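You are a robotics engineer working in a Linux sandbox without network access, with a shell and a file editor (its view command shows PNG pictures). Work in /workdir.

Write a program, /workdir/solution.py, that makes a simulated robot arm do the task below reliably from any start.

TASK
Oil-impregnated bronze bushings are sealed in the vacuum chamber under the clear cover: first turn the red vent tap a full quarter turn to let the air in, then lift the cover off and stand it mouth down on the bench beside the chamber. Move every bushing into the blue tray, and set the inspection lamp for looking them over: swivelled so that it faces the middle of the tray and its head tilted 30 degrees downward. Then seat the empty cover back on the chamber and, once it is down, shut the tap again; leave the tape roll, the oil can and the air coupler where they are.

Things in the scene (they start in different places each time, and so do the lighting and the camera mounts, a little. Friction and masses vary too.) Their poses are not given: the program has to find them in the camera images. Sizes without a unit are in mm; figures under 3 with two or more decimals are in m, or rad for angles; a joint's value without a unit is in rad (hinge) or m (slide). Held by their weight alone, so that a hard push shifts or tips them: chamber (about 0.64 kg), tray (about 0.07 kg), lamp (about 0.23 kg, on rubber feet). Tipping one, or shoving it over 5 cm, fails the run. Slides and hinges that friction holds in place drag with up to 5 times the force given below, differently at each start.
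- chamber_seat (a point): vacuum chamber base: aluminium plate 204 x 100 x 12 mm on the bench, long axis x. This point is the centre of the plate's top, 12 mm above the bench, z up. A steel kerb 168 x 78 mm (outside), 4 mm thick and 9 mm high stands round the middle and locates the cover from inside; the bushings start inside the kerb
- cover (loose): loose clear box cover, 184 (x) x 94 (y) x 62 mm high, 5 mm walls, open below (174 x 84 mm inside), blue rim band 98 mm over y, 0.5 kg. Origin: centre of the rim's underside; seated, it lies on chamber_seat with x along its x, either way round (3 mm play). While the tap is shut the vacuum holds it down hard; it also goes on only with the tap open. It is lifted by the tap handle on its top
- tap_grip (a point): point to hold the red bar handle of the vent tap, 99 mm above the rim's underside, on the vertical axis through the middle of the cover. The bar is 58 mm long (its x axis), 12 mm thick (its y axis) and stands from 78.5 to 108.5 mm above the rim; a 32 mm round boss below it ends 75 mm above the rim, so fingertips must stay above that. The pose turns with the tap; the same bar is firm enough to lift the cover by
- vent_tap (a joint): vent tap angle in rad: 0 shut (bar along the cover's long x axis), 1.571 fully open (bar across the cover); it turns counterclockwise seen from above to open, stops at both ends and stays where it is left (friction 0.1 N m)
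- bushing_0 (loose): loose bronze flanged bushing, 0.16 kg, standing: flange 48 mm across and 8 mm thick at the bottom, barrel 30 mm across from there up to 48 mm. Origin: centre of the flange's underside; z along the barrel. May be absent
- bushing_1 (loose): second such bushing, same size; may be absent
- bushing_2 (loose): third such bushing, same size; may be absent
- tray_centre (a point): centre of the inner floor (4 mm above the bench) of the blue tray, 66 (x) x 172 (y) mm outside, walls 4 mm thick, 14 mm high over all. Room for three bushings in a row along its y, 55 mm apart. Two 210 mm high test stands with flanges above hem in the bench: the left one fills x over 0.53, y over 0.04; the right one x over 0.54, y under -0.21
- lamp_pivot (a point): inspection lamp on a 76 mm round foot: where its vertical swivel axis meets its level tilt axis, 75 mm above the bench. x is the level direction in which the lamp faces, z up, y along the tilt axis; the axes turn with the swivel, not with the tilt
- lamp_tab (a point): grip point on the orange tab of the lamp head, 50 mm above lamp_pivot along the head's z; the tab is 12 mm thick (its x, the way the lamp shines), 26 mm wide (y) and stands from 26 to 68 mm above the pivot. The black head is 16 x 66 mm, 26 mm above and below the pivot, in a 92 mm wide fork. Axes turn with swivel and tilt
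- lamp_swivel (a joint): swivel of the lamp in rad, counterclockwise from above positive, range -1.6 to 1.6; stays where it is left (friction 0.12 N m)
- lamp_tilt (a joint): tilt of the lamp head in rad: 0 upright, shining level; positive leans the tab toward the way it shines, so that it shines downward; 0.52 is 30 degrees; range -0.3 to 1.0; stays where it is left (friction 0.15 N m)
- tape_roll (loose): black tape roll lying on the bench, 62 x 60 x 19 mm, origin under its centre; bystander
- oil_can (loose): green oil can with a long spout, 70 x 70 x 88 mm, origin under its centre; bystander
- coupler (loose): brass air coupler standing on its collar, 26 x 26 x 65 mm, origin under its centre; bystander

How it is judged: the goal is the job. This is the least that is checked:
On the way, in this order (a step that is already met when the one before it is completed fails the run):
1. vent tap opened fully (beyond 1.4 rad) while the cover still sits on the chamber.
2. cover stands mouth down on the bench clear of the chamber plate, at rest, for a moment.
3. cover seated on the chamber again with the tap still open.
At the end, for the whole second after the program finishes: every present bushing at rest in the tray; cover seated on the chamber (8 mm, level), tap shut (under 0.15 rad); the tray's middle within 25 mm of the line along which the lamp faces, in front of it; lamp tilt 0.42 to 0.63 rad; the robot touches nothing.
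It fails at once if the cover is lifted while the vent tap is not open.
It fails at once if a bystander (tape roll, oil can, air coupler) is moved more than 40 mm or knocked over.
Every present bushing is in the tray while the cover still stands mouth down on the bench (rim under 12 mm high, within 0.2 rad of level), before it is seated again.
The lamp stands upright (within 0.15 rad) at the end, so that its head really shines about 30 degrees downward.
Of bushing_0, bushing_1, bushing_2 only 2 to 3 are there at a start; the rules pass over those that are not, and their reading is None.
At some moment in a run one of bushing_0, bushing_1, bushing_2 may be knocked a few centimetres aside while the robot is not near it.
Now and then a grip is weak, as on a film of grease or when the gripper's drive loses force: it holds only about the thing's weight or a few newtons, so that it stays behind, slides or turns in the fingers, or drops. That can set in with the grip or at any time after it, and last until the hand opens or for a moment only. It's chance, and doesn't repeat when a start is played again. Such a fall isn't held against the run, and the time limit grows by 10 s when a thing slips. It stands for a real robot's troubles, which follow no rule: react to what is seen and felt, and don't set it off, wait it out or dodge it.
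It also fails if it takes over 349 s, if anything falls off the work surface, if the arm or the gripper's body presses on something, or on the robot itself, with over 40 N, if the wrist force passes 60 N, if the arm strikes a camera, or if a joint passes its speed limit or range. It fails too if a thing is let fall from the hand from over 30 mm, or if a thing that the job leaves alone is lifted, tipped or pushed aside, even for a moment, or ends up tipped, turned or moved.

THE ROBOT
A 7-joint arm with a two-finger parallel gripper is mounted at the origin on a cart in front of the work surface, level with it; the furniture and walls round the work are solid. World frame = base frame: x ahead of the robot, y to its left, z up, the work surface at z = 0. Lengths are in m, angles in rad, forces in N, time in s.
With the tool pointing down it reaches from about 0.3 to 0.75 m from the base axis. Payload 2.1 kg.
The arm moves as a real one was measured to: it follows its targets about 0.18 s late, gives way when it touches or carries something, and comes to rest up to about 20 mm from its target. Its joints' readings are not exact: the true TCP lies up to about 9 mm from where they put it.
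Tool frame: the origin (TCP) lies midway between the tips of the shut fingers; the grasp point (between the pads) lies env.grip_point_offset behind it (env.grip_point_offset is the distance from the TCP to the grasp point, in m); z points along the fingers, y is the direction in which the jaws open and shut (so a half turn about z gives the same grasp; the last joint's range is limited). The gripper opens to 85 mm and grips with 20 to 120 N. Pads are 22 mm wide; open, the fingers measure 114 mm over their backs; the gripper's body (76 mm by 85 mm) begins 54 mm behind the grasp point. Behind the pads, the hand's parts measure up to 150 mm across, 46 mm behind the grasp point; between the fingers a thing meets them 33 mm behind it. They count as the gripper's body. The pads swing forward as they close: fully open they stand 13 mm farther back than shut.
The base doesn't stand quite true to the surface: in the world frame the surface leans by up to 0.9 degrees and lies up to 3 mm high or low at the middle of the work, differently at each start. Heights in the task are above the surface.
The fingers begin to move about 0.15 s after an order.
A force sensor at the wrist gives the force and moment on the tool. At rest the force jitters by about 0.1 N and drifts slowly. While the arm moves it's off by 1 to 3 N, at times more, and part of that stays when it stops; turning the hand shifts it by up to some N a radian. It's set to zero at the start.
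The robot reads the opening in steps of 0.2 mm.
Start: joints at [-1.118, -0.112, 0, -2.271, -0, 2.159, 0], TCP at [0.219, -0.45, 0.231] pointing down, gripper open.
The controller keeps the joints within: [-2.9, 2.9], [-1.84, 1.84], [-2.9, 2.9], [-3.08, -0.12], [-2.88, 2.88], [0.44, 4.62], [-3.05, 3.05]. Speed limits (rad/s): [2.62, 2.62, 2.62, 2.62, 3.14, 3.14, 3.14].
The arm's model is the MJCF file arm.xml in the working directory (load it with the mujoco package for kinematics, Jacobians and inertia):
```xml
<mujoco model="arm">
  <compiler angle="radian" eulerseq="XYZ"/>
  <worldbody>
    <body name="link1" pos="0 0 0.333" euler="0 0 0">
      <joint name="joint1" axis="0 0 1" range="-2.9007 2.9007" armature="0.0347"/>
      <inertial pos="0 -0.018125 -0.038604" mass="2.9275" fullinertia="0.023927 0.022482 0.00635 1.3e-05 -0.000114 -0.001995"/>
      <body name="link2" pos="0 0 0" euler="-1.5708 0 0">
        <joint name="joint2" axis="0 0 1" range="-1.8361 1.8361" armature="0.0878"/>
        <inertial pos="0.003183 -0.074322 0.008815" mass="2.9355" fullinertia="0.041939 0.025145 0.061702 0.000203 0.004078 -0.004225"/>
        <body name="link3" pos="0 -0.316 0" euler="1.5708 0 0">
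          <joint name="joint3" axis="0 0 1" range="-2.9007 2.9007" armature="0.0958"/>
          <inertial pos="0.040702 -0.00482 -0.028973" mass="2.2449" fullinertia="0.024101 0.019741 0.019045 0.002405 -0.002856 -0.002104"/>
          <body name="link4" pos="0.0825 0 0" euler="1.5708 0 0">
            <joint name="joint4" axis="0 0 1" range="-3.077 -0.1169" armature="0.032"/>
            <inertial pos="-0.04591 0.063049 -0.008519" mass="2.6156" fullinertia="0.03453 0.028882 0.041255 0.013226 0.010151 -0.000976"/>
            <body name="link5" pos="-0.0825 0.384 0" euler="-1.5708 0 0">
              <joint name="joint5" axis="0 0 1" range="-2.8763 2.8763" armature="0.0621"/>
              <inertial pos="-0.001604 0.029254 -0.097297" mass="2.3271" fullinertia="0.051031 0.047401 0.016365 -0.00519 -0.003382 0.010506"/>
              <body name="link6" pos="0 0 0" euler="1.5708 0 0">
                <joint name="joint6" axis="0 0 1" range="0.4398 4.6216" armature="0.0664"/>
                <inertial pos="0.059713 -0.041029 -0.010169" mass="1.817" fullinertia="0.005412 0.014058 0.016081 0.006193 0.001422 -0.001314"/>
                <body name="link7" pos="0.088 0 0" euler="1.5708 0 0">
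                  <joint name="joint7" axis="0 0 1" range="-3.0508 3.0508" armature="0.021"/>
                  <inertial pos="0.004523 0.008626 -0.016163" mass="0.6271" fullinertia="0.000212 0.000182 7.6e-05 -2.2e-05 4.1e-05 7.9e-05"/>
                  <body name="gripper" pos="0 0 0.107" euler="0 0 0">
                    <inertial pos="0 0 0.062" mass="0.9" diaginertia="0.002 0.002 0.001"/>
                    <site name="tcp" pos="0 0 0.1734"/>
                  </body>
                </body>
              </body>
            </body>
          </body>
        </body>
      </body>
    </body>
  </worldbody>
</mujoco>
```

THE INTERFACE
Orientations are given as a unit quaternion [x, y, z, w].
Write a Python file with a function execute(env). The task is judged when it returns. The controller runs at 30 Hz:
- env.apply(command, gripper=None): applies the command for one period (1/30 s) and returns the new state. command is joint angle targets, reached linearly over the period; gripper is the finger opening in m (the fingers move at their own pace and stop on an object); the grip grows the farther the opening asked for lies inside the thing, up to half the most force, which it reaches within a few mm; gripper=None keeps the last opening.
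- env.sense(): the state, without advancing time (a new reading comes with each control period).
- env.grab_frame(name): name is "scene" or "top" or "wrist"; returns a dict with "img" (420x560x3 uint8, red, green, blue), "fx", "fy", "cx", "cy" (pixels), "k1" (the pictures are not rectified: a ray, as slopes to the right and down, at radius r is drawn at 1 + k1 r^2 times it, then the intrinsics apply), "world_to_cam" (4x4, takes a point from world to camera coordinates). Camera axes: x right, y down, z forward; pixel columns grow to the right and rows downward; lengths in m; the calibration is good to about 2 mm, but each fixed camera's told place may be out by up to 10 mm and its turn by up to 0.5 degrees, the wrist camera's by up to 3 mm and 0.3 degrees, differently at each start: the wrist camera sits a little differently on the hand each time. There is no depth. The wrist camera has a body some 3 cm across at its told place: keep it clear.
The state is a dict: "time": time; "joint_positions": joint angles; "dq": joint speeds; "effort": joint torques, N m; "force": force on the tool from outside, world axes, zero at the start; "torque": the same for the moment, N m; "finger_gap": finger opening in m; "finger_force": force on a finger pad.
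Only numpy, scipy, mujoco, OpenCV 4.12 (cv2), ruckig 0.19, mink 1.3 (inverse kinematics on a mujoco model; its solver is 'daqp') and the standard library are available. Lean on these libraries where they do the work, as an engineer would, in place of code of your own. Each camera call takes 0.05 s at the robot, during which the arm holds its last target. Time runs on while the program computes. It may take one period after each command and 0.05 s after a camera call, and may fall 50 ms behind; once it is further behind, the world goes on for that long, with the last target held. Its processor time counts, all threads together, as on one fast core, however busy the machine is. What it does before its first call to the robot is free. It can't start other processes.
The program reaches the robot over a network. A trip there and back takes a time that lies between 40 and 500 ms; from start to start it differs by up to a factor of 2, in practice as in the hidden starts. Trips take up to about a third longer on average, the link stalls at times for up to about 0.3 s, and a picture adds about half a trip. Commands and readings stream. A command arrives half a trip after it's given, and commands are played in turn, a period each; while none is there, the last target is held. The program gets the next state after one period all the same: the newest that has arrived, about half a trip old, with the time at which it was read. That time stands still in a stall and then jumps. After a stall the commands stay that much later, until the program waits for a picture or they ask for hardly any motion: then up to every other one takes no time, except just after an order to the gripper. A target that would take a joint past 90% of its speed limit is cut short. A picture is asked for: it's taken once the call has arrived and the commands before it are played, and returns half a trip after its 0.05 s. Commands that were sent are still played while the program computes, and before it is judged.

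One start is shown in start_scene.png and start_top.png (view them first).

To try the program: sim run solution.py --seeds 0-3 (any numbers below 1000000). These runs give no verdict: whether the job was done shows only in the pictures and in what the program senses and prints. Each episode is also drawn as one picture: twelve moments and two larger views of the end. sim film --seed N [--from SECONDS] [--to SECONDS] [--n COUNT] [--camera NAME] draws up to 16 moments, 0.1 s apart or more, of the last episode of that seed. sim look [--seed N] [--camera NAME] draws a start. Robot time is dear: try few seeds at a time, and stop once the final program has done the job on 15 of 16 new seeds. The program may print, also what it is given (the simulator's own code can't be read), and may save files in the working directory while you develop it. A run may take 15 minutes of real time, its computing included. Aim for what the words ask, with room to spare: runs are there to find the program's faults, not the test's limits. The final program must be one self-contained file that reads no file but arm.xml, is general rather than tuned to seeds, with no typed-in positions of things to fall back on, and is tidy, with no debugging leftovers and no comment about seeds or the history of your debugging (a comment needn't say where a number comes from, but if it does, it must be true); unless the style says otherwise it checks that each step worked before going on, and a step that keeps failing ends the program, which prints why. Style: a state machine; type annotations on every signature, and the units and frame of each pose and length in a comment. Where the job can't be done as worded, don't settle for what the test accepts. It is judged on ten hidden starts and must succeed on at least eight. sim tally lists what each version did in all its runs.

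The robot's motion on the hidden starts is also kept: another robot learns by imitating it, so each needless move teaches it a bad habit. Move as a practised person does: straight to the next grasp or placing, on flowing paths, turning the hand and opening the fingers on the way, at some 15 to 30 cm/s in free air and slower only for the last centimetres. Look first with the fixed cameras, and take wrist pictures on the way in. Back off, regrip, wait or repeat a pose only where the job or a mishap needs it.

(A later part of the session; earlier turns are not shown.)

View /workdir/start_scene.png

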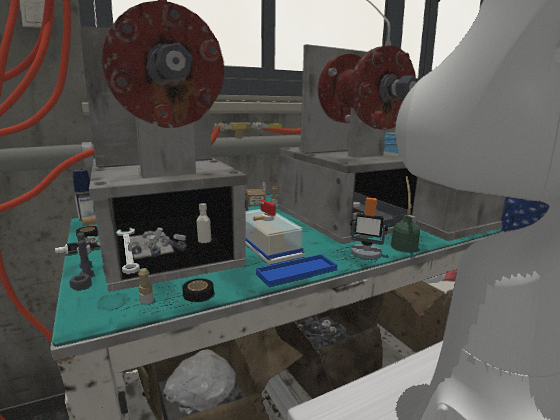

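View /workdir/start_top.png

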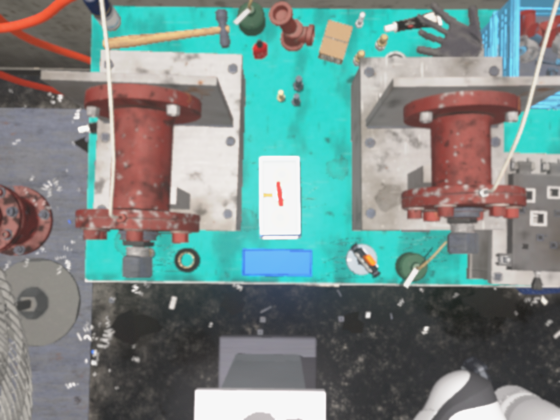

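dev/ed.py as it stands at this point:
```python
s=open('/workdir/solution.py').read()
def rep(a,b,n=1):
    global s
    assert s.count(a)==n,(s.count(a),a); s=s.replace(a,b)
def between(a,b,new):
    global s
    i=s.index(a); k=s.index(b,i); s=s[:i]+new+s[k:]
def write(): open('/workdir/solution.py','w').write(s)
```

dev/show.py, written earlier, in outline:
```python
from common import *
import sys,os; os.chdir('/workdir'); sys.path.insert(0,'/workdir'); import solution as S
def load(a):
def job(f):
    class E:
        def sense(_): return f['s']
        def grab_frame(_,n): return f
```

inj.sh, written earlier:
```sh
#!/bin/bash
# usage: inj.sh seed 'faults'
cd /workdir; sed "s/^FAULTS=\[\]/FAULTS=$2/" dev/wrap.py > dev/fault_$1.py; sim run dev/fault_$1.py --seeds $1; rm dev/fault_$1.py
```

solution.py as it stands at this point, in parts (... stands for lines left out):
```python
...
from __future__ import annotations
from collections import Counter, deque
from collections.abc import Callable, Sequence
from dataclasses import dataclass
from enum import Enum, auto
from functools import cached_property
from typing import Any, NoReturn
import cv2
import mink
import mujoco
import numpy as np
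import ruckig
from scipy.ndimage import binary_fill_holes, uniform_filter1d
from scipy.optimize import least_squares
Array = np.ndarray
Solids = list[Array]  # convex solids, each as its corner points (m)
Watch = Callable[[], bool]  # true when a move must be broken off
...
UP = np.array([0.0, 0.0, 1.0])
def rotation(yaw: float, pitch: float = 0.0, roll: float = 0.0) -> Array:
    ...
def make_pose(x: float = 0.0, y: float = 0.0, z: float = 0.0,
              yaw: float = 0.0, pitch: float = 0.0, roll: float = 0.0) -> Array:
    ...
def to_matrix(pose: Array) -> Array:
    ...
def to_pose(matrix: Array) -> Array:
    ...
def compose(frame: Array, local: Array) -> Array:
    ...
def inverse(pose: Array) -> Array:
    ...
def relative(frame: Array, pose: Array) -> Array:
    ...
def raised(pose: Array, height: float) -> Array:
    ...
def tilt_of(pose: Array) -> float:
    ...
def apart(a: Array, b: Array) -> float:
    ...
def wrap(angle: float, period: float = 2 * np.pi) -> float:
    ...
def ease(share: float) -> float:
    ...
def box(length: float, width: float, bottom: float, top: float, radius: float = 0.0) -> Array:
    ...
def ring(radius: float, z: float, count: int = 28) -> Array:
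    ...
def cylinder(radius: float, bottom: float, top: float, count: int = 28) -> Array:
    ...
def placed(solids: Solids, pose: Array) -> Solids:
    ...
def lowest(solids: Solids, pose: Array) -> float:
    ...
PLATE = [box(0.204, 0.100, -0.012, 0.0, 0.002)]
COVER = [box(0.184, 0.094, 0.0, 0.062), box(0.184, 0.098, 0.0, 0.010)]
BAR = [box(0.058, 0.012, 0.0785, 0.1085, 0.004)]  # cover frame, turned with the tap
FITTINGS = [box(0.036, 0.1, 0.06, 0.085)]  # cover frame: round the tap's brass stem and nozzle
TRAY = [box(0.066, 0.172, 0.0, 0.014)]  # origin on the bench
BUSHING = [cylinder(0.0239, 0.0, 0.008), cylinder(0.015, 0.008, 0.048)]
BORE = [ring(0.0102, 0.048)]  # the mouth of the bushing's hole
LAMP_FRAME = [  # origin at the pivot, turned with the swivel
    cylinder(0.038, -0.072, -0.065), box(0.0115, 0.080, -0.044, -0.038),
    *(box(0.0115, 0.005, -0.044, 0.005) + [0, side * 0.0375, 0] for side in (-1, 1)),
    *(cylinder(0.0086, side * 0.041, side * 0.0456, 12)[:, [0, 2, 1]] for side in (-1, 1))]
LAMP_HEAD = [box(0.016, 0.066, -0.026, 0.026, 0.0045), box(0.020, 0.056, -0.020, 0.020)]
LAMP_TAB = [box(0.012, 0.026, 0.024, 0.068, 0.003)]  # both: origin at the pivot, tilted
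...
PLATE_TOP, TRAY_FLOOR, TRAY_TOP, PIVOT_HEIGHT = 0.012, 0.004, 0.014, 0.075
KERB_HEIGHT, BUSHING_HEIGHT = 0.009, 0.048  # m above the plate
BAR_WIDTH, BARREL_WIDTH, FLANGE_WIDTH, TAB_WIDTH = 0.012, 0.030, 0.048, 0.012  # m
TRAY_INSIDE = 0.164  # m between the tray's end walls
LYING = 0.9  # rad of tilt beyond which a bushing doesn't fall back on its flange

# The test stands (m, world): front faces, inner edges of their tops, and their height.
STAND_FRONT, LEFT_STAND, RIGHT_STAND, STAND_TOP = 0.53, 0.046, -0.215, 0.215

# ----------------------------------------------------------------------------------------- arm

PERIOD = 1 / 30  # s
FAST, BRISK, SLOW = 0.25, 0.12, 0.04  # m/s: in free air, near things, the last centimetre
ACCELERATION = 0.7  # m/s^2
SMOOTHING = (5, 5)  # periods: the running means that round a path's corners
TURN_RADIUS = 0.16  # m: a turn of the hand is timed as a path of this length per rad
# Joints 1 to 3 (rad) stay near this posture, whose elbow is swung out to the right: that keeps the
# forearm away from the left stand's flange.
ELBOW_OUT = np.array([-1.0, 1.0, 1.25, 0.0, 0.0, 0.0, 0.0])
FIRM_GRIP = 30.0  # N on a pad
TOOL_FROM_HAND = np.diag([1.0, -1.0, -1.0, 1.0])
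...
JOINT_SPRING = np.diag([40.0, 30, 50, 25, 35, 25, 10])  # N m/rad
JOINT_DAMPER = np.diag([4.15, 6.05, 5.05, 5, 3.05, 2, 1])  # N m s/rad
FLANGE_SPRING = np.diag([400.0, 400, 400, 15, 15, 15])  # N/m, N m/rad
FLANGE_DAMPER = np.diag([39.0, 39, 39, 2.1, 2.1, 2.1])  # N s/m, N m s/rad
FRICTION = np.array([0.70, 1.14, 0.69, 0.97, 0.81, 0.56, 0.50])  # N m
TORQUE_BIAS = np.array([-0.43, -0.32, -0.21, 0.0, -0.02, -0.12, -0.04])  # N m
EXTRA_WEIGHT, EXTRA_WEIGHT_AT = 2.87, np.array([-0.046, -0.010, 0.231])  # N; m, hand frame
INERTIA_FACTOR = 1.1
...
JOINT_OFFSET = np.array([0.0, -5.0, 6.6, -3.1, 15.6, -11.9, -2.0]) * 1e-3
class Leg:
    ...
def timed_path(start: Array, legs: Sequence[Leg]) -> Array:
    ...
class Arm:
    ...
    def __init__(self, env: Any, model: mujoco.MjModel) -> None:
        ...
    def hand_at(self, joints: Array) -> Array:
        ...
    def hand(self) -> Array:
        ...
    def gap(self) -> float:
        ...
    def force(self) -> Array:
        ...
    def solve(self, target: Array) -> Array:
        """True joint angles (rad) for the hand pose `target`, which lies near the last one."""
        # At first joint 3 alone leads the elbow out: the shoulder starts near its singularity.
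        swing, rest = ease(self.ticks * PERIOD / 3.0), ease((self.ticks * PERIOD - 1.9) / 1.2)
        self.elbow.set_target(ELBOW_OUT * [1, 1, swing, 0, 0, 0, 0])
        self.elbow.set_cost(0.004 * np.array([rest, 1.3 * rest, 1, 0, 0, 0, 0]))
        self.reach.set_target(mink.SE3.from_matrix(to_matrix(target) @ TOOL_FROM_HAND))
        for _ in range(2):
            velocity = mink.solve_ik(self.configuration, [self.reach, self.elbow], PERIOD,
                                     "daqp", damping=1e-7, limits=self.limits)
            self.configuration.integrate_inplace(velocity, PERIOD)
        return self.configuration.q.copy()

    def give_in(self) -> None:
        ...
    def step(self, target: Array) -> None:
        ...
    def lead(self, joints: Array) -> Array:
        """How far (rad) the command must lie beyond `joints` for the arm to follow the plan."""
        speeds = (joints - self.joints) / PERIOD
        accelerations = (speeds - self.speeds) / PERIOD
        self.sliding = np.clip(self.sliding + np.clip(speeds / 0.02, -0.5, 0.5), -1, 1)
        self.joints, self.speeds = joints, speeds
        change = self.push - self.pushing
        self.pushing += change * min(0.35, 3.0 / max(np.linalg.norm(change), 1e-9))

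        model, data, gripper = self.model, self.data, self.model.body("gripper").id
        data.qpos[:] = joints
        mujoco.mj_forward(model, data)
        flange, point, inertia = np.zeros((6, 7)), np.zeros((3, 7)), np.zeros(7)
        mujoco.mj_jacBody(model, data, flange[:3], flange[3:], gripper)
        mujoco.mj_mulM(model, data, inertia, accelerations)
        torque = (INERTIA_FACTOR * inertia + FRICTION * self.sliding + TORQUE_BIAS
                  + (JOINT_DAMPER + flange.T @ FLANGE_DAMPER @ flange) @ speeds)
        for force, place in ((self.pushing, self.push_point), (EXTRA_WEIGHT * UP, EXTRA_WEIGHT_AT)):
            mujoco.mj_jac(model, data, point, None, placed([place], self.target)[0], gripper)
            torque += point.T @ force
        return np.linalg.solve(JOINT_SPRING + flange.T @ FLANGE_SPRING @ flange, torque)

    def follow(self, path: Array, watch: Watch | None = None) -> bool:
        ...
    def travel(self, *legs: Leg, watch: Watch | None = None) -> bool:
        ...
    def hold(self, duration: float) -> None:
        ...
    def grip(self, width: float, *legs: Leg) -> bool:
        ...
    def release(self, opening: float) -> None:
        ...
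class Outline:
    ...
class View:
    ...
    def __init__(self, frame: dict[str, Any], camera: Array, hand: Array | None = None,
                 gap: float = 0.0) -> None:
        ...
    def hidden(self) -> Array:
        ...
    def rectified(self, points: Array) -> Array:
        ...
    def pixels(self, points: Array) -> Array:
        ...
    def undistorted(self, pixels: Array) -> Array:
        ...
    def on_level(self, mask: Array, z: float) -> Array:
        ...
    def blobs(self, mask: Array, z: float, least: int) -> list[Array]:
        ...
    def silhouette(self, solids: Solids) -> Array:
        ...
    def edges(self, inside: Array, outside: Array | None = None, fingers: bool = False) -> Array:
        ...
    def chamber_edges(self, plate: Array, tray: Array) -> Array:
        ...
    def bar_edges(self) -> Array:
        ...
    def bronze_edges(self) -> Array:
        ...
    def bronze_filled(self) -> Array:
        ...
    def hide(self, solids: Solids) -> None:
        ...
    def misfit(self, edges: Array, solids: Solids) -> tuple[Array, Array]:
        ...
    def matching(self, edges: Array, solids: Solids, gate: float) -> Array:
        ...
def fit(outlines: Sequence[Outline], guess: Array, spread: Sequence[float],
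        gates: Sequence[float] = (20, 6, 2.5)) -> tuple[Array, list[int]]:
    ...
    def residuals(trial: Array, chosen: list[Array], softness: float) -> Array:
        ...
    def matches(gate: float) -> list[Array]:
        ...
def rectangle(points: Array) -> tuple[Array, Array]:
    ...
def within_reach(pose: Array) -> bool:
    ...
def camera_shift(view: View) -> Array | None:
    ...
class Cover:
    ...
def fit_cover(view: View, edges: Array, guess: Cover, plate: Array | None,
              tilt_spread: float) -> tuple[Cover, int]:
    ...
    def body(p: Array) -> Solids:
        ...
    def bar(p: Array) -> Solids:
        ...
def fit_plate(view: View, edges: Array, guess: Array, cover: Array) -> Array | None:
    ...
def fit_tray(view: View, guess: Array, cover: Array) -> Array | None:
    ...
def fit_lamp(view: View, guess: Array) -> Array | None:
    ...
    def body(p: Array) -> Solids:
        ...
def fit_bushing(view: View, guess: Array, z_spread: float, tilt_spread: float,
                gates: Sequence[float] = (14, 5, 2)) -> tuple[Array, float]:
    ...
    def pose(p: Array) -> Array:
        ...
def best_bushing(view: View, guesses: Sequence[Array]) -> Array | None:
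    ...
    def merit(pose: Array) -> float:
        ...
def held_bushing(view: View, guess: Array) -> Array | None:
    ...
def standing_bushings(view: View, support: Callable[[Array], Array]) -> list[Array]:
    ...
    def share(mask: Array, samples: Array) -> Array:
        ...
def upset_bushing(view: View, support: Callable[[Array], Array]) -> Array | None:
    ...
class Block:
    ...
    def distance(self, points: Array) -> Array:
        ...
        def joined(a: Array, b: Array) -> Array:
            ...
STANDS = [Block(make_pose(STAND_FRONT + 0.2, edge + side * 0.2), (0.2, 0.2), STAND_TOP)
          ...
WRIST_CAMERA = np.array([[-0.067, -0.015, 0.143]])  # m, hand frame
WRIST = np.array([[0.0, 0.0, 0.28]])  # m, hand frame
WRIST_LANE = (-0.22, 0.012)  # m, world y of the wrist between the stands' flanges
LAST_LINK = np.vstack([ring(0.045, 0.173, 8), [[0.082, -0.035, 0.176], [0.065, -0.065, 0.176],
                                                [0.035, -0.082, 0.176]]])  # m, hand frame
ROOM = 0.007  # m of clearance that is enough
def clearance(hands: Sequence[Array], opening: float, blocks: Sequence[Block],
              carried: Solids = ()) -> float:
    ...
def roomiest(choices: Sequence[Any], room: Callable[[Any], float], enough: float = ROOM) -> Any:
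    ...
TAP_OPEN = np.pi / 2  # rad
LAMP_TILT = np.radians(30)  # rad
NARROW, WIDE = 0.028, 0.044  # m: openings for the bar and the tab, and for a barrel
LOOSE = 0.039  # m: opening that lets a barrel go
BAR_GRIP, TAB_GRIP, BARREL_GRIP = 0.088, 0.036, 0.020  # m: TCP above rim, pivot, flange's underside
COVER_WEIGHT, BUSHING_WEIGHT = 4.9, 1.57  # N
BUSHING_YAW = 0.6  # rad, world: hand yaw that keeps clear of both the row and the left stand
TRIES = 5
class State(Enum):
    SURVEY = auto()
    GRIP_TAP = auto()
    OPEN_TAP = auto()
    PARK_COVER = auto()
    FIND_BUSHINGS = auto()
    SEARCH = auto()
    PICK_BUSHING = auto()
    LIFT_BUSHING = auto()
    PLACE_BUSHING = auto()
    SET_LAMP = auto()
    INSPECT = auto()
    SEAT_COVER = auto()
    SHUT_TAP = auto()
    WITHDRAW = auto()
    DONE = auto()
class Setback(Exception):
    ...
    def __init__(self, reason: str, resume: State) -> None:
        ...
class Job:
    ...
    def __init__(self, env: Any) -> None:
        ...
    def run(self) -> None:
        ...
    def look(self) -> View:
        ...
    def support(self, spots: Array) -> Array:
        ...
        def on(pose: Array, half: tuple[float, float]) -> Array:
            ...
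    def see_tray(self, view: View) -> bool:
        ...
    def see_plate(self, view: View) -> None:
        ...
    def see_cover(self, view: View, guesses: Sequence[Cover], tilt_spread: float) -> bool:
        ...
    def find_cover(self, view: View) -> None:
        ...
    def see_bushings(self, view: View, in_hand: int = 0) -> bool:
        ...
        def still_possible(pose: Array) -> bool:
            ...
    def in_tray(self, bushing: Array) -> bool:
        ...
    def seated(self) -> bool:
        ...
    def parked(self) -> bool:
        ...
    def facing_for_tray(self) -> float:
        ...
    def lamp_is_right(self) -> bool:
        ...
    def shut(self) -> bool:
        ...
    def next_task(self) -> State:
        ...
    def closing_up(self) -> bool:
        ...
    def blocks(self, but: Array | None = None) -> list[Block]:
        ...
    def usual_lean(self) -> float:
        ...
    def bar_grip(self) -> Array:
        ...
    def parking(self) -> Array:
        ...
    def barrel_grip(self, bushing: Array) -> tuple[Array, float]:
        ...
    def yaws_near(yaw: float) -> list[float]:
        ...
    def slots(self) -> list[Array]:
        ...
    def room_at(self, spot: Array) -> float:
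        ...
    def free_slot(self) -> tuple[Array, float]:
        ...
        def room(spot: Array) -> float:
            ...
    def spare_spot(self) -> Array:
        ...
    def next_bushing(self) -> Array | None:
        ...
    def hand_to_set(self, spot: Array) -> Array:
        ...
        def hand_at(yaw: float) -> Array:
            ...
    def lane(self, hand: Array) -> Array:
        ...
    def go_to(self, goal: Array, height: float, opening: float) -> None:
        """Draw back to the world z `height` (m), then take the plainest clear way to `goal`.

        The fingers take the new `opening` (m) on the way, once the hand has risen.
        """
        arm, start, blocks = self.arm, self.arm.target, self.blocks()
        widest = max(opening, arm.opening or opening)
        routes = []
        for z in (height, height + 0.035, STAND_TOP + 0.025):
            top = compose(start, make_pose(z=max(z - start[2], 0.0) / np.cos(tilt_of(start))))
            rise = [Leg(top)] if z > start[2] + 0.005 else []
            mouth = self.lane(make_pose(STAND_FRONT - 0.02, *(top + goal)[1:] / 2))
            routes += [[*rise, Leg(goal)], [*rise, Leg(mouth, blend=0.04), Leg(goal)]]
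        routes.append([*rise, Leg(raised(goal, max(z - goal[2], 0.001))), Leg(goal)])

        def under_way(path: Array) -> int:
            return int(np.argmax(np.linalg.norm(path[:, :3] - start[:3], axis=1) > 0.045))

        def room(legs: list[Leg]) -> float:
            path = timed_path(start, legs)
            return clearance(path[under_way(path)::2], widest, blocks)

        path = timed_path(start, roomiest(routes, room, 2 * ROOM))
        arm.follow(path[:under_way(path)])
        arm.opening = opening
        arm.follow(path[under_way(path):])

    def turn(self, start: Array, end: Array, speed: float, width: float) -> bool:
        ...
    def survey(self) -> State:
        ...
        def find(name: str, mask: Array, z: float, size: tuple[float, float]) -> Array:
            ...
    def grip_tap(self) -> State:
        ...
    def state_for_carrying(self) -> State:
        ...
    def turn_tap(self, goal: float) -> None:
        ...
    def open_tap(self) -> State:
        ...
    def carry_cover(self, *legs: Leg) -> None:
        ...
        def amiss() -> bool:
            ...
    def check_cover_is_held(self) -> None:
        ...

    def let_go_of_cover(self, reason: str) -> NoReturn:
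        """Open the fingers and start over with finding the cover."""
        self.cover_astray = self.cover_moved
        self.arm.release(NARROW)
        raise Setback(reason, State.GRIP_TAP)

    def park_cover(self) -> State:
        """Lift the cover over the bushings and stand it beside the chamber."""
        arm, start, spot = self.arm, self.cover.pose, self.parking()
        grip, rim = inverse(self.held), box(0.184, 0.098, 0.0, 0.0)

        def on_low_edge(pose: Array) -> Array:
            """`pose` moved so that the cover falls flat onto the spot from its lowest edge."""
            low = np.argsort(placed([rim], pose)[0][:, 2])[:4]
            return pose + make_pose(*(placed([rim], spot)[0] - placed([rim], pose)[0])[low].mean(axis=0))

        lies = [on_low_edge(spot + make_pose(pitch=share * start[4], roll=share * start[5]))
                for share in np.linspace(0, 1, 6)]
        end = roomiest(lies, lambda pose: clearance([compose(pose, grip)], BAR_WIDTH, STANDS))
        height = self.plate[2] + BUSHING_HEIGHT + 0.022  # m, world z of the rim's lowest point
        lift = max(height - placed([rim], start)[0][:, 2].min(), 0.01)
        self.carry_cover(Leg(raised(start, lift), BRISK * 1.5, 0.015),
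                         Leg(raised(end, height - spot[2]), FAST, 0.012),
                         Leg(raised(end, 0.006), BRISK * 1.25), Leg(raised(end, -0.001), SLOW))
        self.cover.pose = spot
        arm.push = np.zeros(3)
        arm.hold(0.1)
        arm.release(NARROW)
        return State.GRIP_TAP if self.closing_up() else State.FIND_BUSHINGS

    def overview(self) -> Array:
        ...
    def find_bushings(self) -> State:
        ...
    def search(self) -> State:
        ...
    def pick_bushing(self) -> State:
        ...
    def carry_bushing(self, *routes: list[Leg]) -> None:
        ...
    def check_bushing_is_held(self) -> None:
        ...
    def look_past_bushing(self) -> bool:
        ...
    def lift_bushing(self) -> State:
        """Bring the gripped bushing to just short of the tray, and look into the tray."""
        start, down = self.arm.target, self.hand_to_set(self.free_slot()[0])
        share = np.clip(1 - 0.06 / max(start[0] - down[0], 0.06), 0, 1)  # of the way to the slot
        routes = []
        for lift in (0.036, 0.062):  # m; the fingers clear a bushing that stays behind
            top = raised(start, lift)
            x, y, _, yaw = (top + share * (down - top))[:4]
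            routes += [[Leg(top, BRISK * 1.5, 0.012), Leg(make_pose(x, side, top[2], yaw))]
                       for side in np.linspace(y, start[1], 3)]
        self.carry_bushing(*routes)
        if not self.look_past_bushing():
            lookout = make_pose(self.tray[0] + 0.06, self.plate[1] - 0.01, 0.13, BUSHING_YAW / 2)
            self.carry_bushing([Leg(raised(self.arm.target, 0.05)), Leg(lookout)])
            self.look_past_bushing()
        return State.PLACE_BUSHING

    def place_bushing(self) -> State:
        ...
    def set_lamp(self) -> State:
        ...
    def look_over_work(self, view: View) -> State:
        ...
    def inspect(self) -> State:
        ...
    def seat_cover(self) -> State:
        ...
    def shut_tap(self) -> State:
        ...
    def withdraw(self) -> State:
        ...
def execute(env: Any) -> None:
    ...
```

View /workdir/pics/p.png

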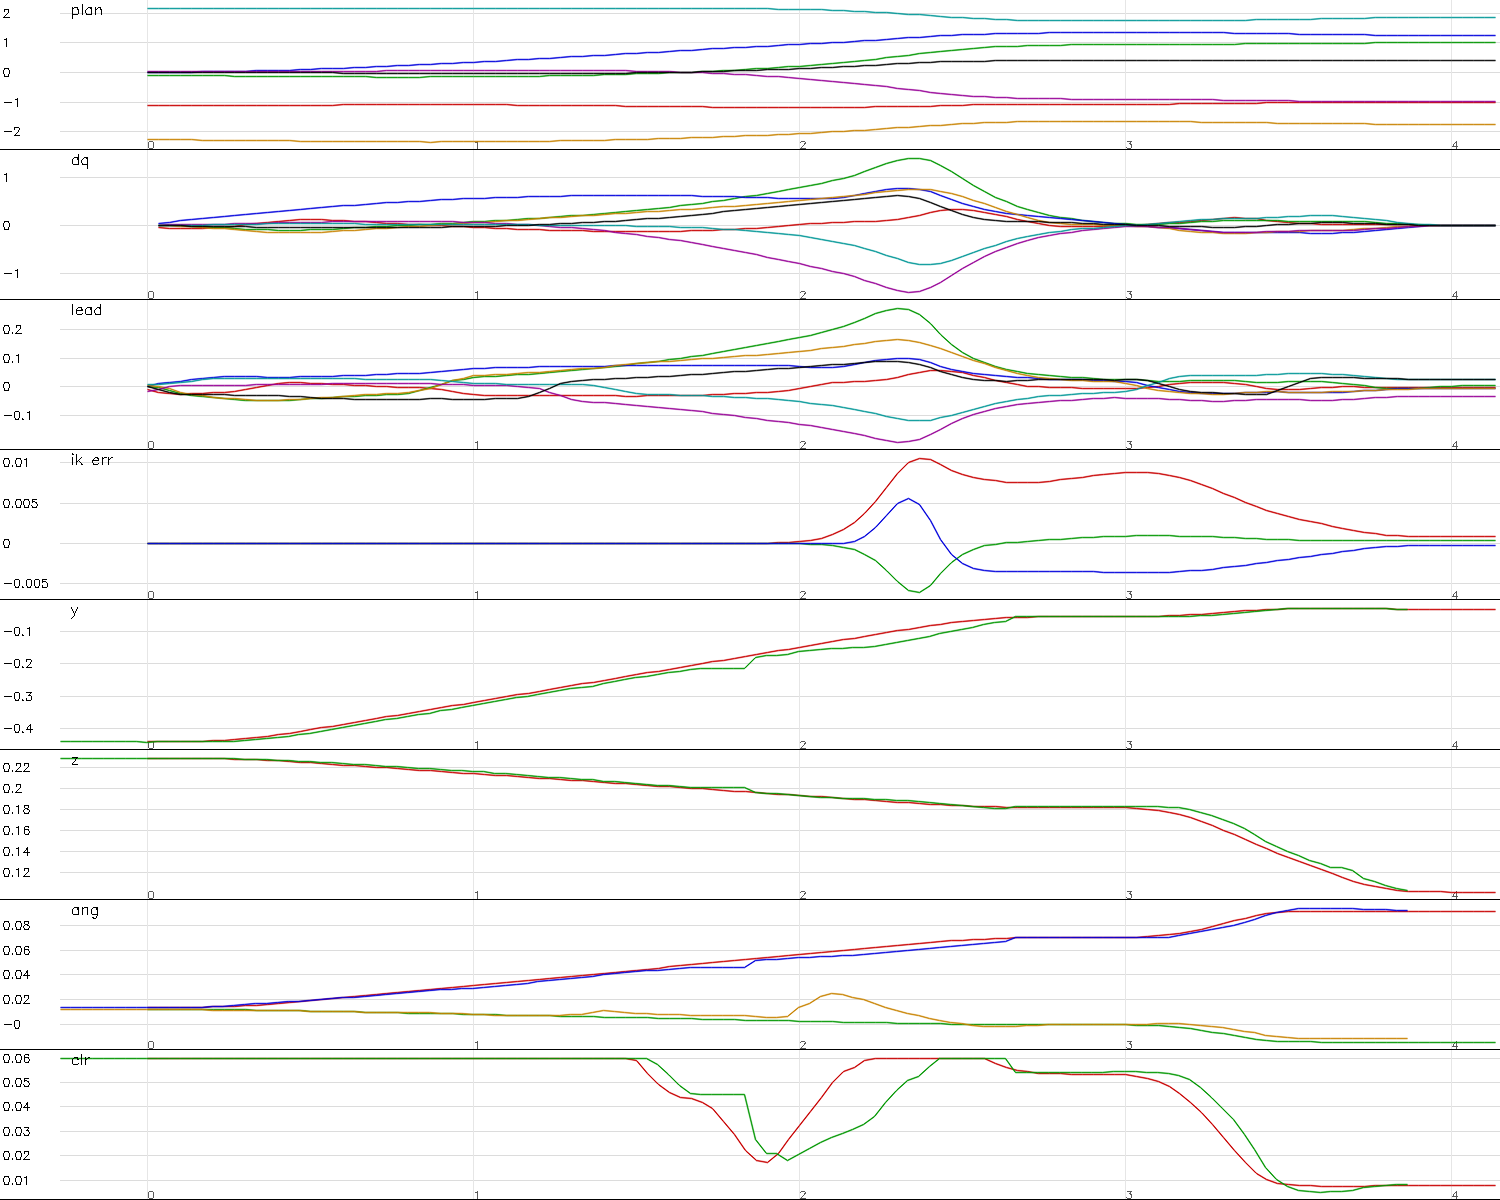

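```bash
cd /workdir/dev; cat > edit14.py <<'E'
from ed import *
rep('''        return np.linalg.solve(JOINT_SPRING + flange.T @ FLANGE_SPRING @ flange, torque)
''','''        softness = np.linalg.inv(JOINT_SPRING + flange.T @ FLANGE_SPRING @ flange)
        lead = softness @ torque

        # A long lead stretches the flange's spring otherwise than the Jacobian says.
        place, turn = data.xpos[gripper].copy(), data.xmat[gripper].reshape(3, 3).copy()
        data.qpos[:] = joints + lead
        mujoco.mj_kinematics(model, data)
        twist = cv2.Rodrigues(data.xmat[gripper].reshape(3, 3) @ turn.T)[0][:, 0]
        excess = np.r_[data.xpos[gripper] - place, twist] - flange @ lead
        return lead - softness @ flange.T @ FLANGE_SPRING @ excess
''')
write()
E
python edit14.py; cat > w11.py <<'E'
from show import *
import itertools
src=open('/workdir/solution.py').read()
for ts in('2687288','2299838'):
  L=load(ts); f=L['pics'][0]; n=L['pics'][1]['i']; tg=[l[2] for l in L['log'][:n+30]]
  for a,b,c in((3.0,1.9,1.2),(2.4,1.9,1.2),(2.0,1.9,1.2),(2.0,2.4,1.5),(3,2.6,1.5),(2.4,2.4,2.0),(2.4,1.5,2.5),(1.6,2.6,1.5)):
    import types; M=types.ModuleType('m'); sys.modules['m']=M
    exec(src.replace('PERIOD / 3.0','PERIOD / %g'%a).replace('- 1.9) / 1.2','- %g) / %g'%(b,c)),M.__dict__)
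    U=[];Q=[]
    class E:
        def sense(_): return f['s']
        def apply(_,u,g): U.append(u); Q.append(A.joints); return f['s']
    A=M.Arm(E(),M.mujoco.MjModel.from_xml_path('arm.xml'))
    for t in tg: A.step(t)
    U=np.array(U);Q=np.array(Q); print((a,b,c),'dq %.2f du %.2f lead %.2f ddq %.1f'%(np.abs(np.diff(Q,axis=0)).max()*30,np.abs(np.diff(U,axis=0)).max()*30,np.abs(U-Q).max(),np.abs(np.diff(Q,2,axis=0)).max()*900),Q[n-15,:3].round(2),Q[n,:3].round(2),Q[-1,:3].round(2))
E
python w11.py
```

```text
(3.0, 1.9, 1.2) dq 1.40 du 1.68 lead 0.27 ddq 4.3 [-1.13  0.72  1.23] [-1.07  0.93  1.35] [-1.01  1.    1.25]
(2.4, 1.9, 1.2) dq 1.30 du 1.32 lead 0.25 ddq 3.7 [-1.16  0.81  1.32] [-1.07  0.93  1.35] [-1.01  1.    1.25]
(2.0, 1.9, 1.2) dq 1.24 du 1.39 lead 0.24 ddq 3.0 [-1.16  0.81  1.32] [-1.07  0.93  1.35] [-1.01  1.    1.25]
(2.0, 2.4, 1.5) dq 1.24 du 1.32 lead 0.24 ddq 3.0 [-1.13  0.74  1.25] [-1.04  0.85  1.27] [-1.01  1.    1.25]
(3, 2.6, 1.5) dq 1.05 du 1.07 lead 0.20 ddq 2.5 [-1.08  0.64  1.15] [-1.04  0.84  1.26] [-1.01  1.    1.25]
(2.4, 2.4, 2.0) dq 1.20 du 1.25 lead 0.23 ddq 2.7 [-1.13  0.74  1.25] [-1.04  0.84  1.26] [-1.01  1.    1.25]
(2.4, 1.5, 2.5) dq 1.30 du 1.35 lead 0.25 ddq 3.1 [-1.15  0.78  1.29] [-1.06  0.9   1.32] [-1.01  1.    1.25]
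(1.6, 2.6, 1.5) dq 1.17 du 1.33 lead 0.22 ddq 4.2 [-1.13  0.74  1.25] [-1.04  0.84  1.26] [-1.01  1.    1.25]
(3.0, 1.9, 1.2) dq 1.88 du 2.19 lead 0.35 ddq 5.7 [-0.99  0.9   1.27] [-0.86  1.01  1.27] [-0.88  1.06  1.2 ]
(2.4, 1.9, 1.2) dq 2.08 du 2.83 lead 0.42 ddq 7.0 [-1.    0.93  1.3 ] [-0.86  1.01  1.27] [-0.88  1.06  1.2 ]
(2.0, 1.9, 1.2) dq 1.96 du 2.65 lead 0.39 ddq 5.0 [-1.    0.93  1.3 ] [-0.86  1.01  1.27] [-0.88  1.06  1.2 ]
(2.0, 2.4, 1.5) dq 1.84 du 2.52 lead 0.38 ddq 4.5 [-0.99  0.89  1.25] [-0.85  1.01  1.26] [-0.88  1.06  1.2 ]
(3, 2.6, 1.5) dq 1.50 du 2.05 lead 0.30 ddq 5.0 [-0.96  0.84  1.2 ] [-0.85  1.    1.25] [-0.88  1.06  1.2 ]
(2.4, 2.4, 2.0) dq 1.90 du 2.78 lead 0.40 ddq 6.7 [-0.99  0.89  1.25] [-0.85  1.    1.25] [-0.88  1.07  1.2 ]
(2.4, 1.5, 2.5) dq 2.11 du 3.10 lead 0.44 ddq 7.8 [-0.99  0.91  1.28] [-0.86  1.01  1.26] [-0.88  1.06  1.2 ]
(1.6, 2.6, 1.5) dq 1.84 du 2.52 lead 0.38 ddq 6.3 [-0.98  0.89  1.25] [-0.85  1.    1.25] [-0.88  1.06  1.2 ]
```

```bash
cd /workdir/dev; cat > edit15.py <<'E'
from ed import *
rep("- 1.9) / 1.2","- 2.6) / 1.5")
rep("[*rise, Leg(mouth, blend=0.04), Leg(goal)]]","[*rise, Leg(mouth, blend=0.04), Leg(goal, STEADY)]]")
rep('''FAST, BRISK, SLOW = 0.25, 0.12, 0.04  # m/s: in free air, near things, the last centimetre
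''','''# m/s: in free air, in narrow places, closing in on a thing, and for the last millimetres.
FAST, STEADY, BRISK, SLOW = 0.25, 0.18, 0.12, 0.04
''')
import ed; ed.s=ed.s.replace("BRISK * 1.5","STEADY")
write()
E
python edit15.py; grep -n "BRISK \*" ../solution.py; (./inj.sh 16 "[('open_tap',0,12,25,0.03),('set_lamp',0,112,60,0.03)]" &  ./inj.sh 17 "[('place_bushing',0,14,10,0.031),('shut_tap',0,20,40,0.022)]" & ./inj.sh 18 "[('place_bushing',1,10,10,0.031),('seat_cover',0,48,10,0.015)]"; wait) ; python rep.py 3
```

```text
1295:                         Leg(raised(end, 0.006), BRISK * 1.25), Leg(raised(end, -0.001), SLOW))
seed 17: ran (51.03 s, 0.47 s of it while the program computed)
  peaks (forces smoothed over 0.04 s; joint_speed as a share of its limit): {'wrist_N': 21.61, 'joint_speed': 0.52}
  printed:
    41.6 s, SHUT_TAP: the tap didn't turn all the way
    Done: 2 bushings in the tray, lamp set, chamber shut.
    data/run_1799223151268.pkl shift [ 0.0006  0.0011 -0.0021]
seed 17 drawn, picture: /workdir/pics/film_48_17.png
1 run
seed 16: ran (57.33 s, 0.45 s of it while the program computed)
  peaks (forces smoothed over 0.04 s; joint_speed as a share of its limit): {'wrist_N': 22.67, 'joint_speed': 0.54}
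  printed:
    7.2 s, OPEN_TAP: the tap didn't turn all the way
    37.6 s, INSPECT: the lamp can't be made out
    Done: 2 bushings in the tray, lamp set, chamber shut.
    data/run_1799223162967.pkl shift [-0.0025  0.001  -0.0021]
seed 18: ran (58.35 s, 0.92 s of it while the program computed)
  peaks (forces smoothed over 0.04 s; joint_speed as a share of its limit): {'wrist_N': 21.45, 'joint_speed': 0.57}
  printed:
    23.3 s, PLACE_BUSHING: the bushing slipped from the fingers
    Done: 3 bushings in the tray, lamp set, chamber shut.
    data/run_1799223168726.pkl shift [-0.0027  0.0001 -0.0025]
seed 18 drawn, picture: /workdir/pics/film_49_18.png
1 run
seed 16 drawn, picture: /workdir/pics/film_50_16.png
1 run
1799223151268.pkl grip_t:7/4 open_t:10/3 park_c:9/4 find_b:2/4 pick_b:16/5 lift_b:3/3 place_:6/4 pick_b:14/5 lift_b:3/2 place_:3/3 set_la:23/5 inspec:4/5 grip_t:5/3 seat_c:8/3 shut_t:26/2 grip_t:5/5 shut_t:10/2 withdr:9/3
   track rms [0.6 0.5 0.6 3.4 1.5 1.4] max [1.1 1.2 1.1 7.9 3.  2.8]
   stand clr grip_t:26 open_t:16 park_c:11 find_b:10 pick_b:25 lift_b:22 place_:31 pick_b:18 lift_b:30 place_:59 set_la:17 inspec:30 grip_t:10 seat_c:10 shut_t:16 grip_t:22 shut_t:23 withdr:26
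   bush [[-5.5, -37.0, 2.4, 0.05], [1.0, 37.6, 2.5, 0.02]] cover [  0.2   2.1   0.8 -28.9   0.5   2.2] tap -0.004
   lamp aim -0.034 tilt 0.521 moved [-2.3  0.9  2.7] tray [[0.4641, -0.0629]] [ 0.454  -0.0611] plate [ 0.6493 -0.0468  0.0139 -0.0182] [ 0.6494 -0.0467  0.0145 -0.0179]
1799223162967.pkl grip_t:5/3 open_t:10/3 grip_t:3/3 open_t:9/2 park_c:8/4 find_b:3/3 pick_b:3/2 lift_b:3/2 place_:2/3 pick_b:3/4 lift_b:4/3 place_:4/2 set_la:23/4 inspec:3/2 set_la:24/5 inspec:3/3 grip_t:5/3 seat_c:7/3 shut_t:9/2 withdr:8/2
   track rms [0.6 0.6 0.6 3.3 1.2 1.3] max [1.1 1.4 1.  7.2 2.4 2.3]
   stand clr grip_t:19 open_t:15 grip_t:12 open_t:13 park_c:13 find_b:10 pick_b:28 lift_b:23 place_:32 pick_b:19 lift_b:22 place_:56 set_la:16 inspec:34 set_la:20 inspec:33 grip_t:15 seat_c:14 shut_t:16 withdr:21
   bush [[-1.9, -38.6, 1.8, 0.02], [-0.7, 37.6, 1.4, 0.04]] cover [  0.   -0.9   0.8 -27.1   7.6 -15.9] tap -0.004
   lamp aim 0.013 tilt 0.521 moved [ 7.3 -2.4 23.3] tray [[0.4645, -0.0657]] [ 0.4649 -0.0651] plate [ 0.6386 -0.0409  0.0144 -0.0185] [ 0.6378 -0.0407  0.0151 -0.0005]
1799223168726.pkl grip_t:8/3 open_t:10/3 park_c:7/3 find_b:2/3 pick_b:3/4 lift_b:4/3 place_:4/2 pick_b:16/5 lift_b:4/3 place_:2/4 pick_b:5/4 lift_b:4/3 place_:4/4 pick_b:7/3 lift_b:4/3 place_:3/2 set_la:22/3 inspec:2/3 grip_t:8/5 seat_c:11/6 shut_t:11/3 withdr:8/3
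   track rms [0.8 0.6 3.3 3.3 1.6 2.1] max [ 2.1  1.6 13.5  7.6  3.7  7.3]
   stand clr grip_t:12 open_t:14 park_c:12 find_b:11 pick_b:14 lift_b:16 place_:30 pick_b:25 lift_b:30 place_:32 pick_b:27 lift_b:30 place_:34 pick_b:16 lift_b:17 place_:51 set_la:21 inspec:30 grip_t:13 seat_c:13 shut_t:14 withdr:15
   bush [[-1.2, -53.8, 2.0, 0.01], [-0.3, -0.7, 2.1, 0.03], [-1.4, 52.5, 1.7, 0.01]] cover [  3.8  -0.1   0.9 -27.5  -5.7  -6. ] tap -0.006
   lamp aim 0.035 tilt 0.515 moved [-3.6 -2.5  0.4] tray [[0.4658, -0.0875]] [ 0.4659 -0.0871] plate [ 0.6315 -0.036   0.0146 -0.0452] [ 0.6328 -0.0352  0.0148 -0.044 ]
```

```bash
cd /workdir/dev; python - <<'E'
from show import *
for ts in('3162967','3168726','3151268'):
  L=load(ts)
  for e in L['ev']:
    if e[0] in('set_lamp','inspect','grip_tap','open_tap','park_cover','shut_tap','withdraw'): print(e[0],'lamp',e[3]['lamp'][:5],'plate',e[3]['plate'][:4],'cover',e[3]['cover'])
  print()
ims=[]
for ts,ns in(('3162967',(2,3,-9,-8,-7,-6)),('3168726',(-7,-6,-1))):
    L=load(ts)
    for n in ns:
        f=L['pics'][n]; im=f['img'].copy(); j=job(f); v=j.look(); nx=[e[3] for e in L['ev'] if e[1]>=f['i']]; 
        if f['st']=='inspect':
            l=nx[0]['lamp']; draw(v,im,S.placed(S.LAMP_FRAME,l[:4])+S.placed(S.LAMP_HEAD+S.LAMP_TAB,l))
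        cv2.putText(im,f['st'],(5,410),0,.6,(255,255,0),2); ims.append(im)
save('a',tile(ims,3))
E
```

View /workdir/pics/a.png

```text
grip_tap lamp [ 0.4617 -0.2503  0.075   2.2263  0.    ] plate [ 0.632  -0.0475  0.012  -0.0055] cover [ 0.632  -0.0475  0.012  -0.0055  0.      0.      0.0027]
open_tap lamp [ 0.4683 -0.2437  0.0774  2.2263  0.    ] plate [ 0.6386 -0.0409  0.0144 -0.0185] cover [ 0.6386 -0.0409  0.0144 -0.0185  0.0037 -0.009   0.0447]
grip_tap lamp [ 0.4683 -0.2437  0.0774  2.2263  0.    ] plate [ 0.6386 -0.0409  0.0144 -0.0185] cover [ 0.6386 -0.0409  0.0144 -0.0185  0.0037 -0.009   0.7028]
open_tap lamp [ 0.4689 -0.2429  0.0781  2.2263  0.    ] plate [ 0.6392 -0.0401  0.0151 -0.0029] cover [ 0.6392 -0.0401  0.0151 -0.0029  0.0003 -0.0162  0.3439]
park_cover lamp [ 0.468  -0.2439  0.0771  2.2263  0.    ] plate [ 0.6383 -0.0411  0.0141  0.0011] cover [ 0.6383 -0.0411  0.0141  0.0011 -0.0026 -0.0253  1.5997]
set_lamp lamp [ 0.468  -0.2439  0.0771  2.2263  0.    ] plate [ 0.6382 -0.0406  0.0151  0.0012] cover [ 0.6381 -0.1515  0.0038  0.0227  0.0087  0.0021  1.5746]
inspect lamp [ 0.4558 -0.2473  0.056   1.8911  0.2931] plate [ 0.6382 -0.0406  0.0151  0.0012] cover [ 0.6381 -0.1515  0.0038  0.0227  0.0087  0.0021  1.5746]
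set_lamp lamp [ 0.4558 -0.2473  0.056   1.8911  0.2931] plate [ 0.6382 -0.0406  0.0151  0.0012] cover [ 0.6381 -0.1515  0.0038  0.0227  0.0087  0.0021  1.5746]
inspect lamp [ 0.4639 -0.249   0.08    1.567   0.5236] plate [ 0.6382 -0.0406  0.0151  0.0012] cover [ 0.6381 -0.1515  0.0038  0.0227  0.0087  0.0021  1.5746]
grip_tap lamp [ 0.4631 -0.2497  0.0793  1.5733  0.5215] plate [ 0.6382 -0.0406  0.0151  0.0012] cover [ 0.6381 -0.1515  0.0038  0.0227  0.0087  0.0021  1.5746]
shut_tap lamp [ 0.4631 -0.2497  0.0793  1.5733  0.5215] plate [ 0.6378 -0.0407  0.0151 -0.0005] cover [ 0.6378 -0.0406  0.0145 -0.0011 -0.0003 -0.0034  1.5788]
withdraw lamp [ 0.4631 -0.2497  0.0793  1.5733  0.5215] plate [ 0.6378 -0.0407  0.0151 -0.0005] cover [ 0.638  -0.0412  0.0138 -0.0232  0.0069 -0.0153  0.0091]

grip_tap lamp [ 0.465  -0.2301  0.075   2.3522  0.    ] plate [ 0.6321 -0.0297  0.012  -0.0468] cover [ 0.6321 -0.0297  0.012  -0.0468  0.      0.      0.0396]
open_tap lamp [ 0.4643 -0.2364  0.0776  2.3522  0.    ] plate [ 0.6315 -0.036   0.0146 -0.0452] cover [ 0.6315 -0.036   0.0146 -0.0452 -0.0088 -0.0067  0.0886]
park_cover lamp [ 0.4645 -0.2363  0.0775  2.3522  0.    ] plate [ 0.6316 -0.0359  0.0145 -0.0417] cover [ 0.6316 -0.0359  0.0145 -0.0417 -0.0182 -0.0037  1.5943]
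set_lamp lamp [ 0.4645 -0.2363  0.0775  2.3522  0.    ] plate [ 0.6318 -0.0356  0.0158 -0.0421] cover [ 0.6283 -0.1474  0.0032 -0.0095 -0.0063  0.0069  1.573 ]
inspect lamp [ 0.4677 -0.2436  0.0747  1.5827  0.5236] plate [ 0.6318 -0.0356  0.0158 -0.0421] cover [ 0.6283 -0.1474  0.0032 -0.0095 -0.0063  0.0069  1.573 ]
grip_tap lamp [ 0.4641 -0.2461  0.0751  1.5947  0.5154] plate [ 0.6318 -0.0356  0.0158 -0.0421] cover [ 0.6283 -0.1474  0.0032 -0.0095 -0.0063  0.0069  1.573 ]
shut_tap lamp [ 0.4641 -0.2461  0.0751  1.5947  0.5154] plate [ 0.6328 -0.0352  0.0148 -0.044 ] cover [ 0.6367 -0.0349  0.0145 -0.0469 -0.0173  0.0027  1.5813]
withdraw lamp [ 0.4641 -0.2461  0.0751  1.5947  0.5154] plate [ 0.6328 -0.0352  0.0148 -0.044 ] cover [ 0.6371 -0.0349  0.0143 -0.0688 -0.0106 -0.0053  0.0075]

grip_tap lamp [ 0.4514 -0.2456  0.075   2.3417  0.    ] plate [ 0.6383 -0.0422  0.012  -0.0191] cover [ 0.6383 -0.0422  0.012  -0.0191  0.      0.      0.0695]
open_tap lamp [ 0.4624 -0.2501  0.0769  2.3417  0.    ] plate [ 0.6493 -0.0468  0.0139 -0.0182] cover [ 0.6493 -0.0468  0.0139 -0.0182 -0.0008  0.0046  0.0767]
park_cover lamp [ 0.4626 -0.2505  0.0766  2.3417  0.    ] plate [ 0.6495 -0.0471  0.0136 -0.0145] cover [ 0.6495 -0.0471  0.0136 -0.0145 -0.0087 -0.0001  1.5958]
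set_lamp lamp [ 0.4626 -0.2505  0.0766  2.3417  0.    ] plate [ 0.6492 -0.046   0.0148 -0.0159] cover [ 0.6478 -0.1576  0.0007  0.0046  0.0019  0.0173  1.5751]
inspect lamp [ 0.4678 -0.2557  0.0738  1.5895  0.5236] plate [ 0.6492 -0.046   0.0148 -0.0159] cover [ 0.6478 -0.1576  0.0007  0.0046  0.0019  0.0173  1.5751]
grip_tap lamp [ 0.4655 -0.2549  0.0766  1.596   0.5205] plate [ 0.6492 -0.046   0.0148 -0.0159] cover [ 0.6478 -0.1576  0.0007  0.0046  0.0019  0.0173  1.5751]
shut_tap lamp [ 0.4655 -0.2549  0.0766  1.596   0.5205] plate [ 0.6494 -0.0467  0.0145 -0.0179] cover [ 0.6506 -0.0456  0.0138 -0.0198 -0.0056  0.0079  1.5829]
grip_tap lamp [ 0.4655 -0.2549  0.0766  1.596   0.5205] plate [ 0.6494 -0.0467  0.0145 -0.0179] cover [ 0.6506 -0.0456  0.0138 -0.0198 -0.0056  0.0079  0.596 ]
shut_tap lamp [ 0.4655 -0.2549  0.0766  1.596   0.5205] plate [ 0.6494 -0.0467  0.0145 -0.0179] cover [ 0.6504 -0.0445  0.0142 -0.0288 -0.0023  0.003   0.7964]
withdraw lamp [ 0.4655 -0.2549  0.0766  1.596   0.5205] plate [ 0.6494 -0.0467  0.0145 -0.0179] cover [ 0.6503 -0.044   0.0135 -0.0466 -0.0022  0.0031  0.0072]
```

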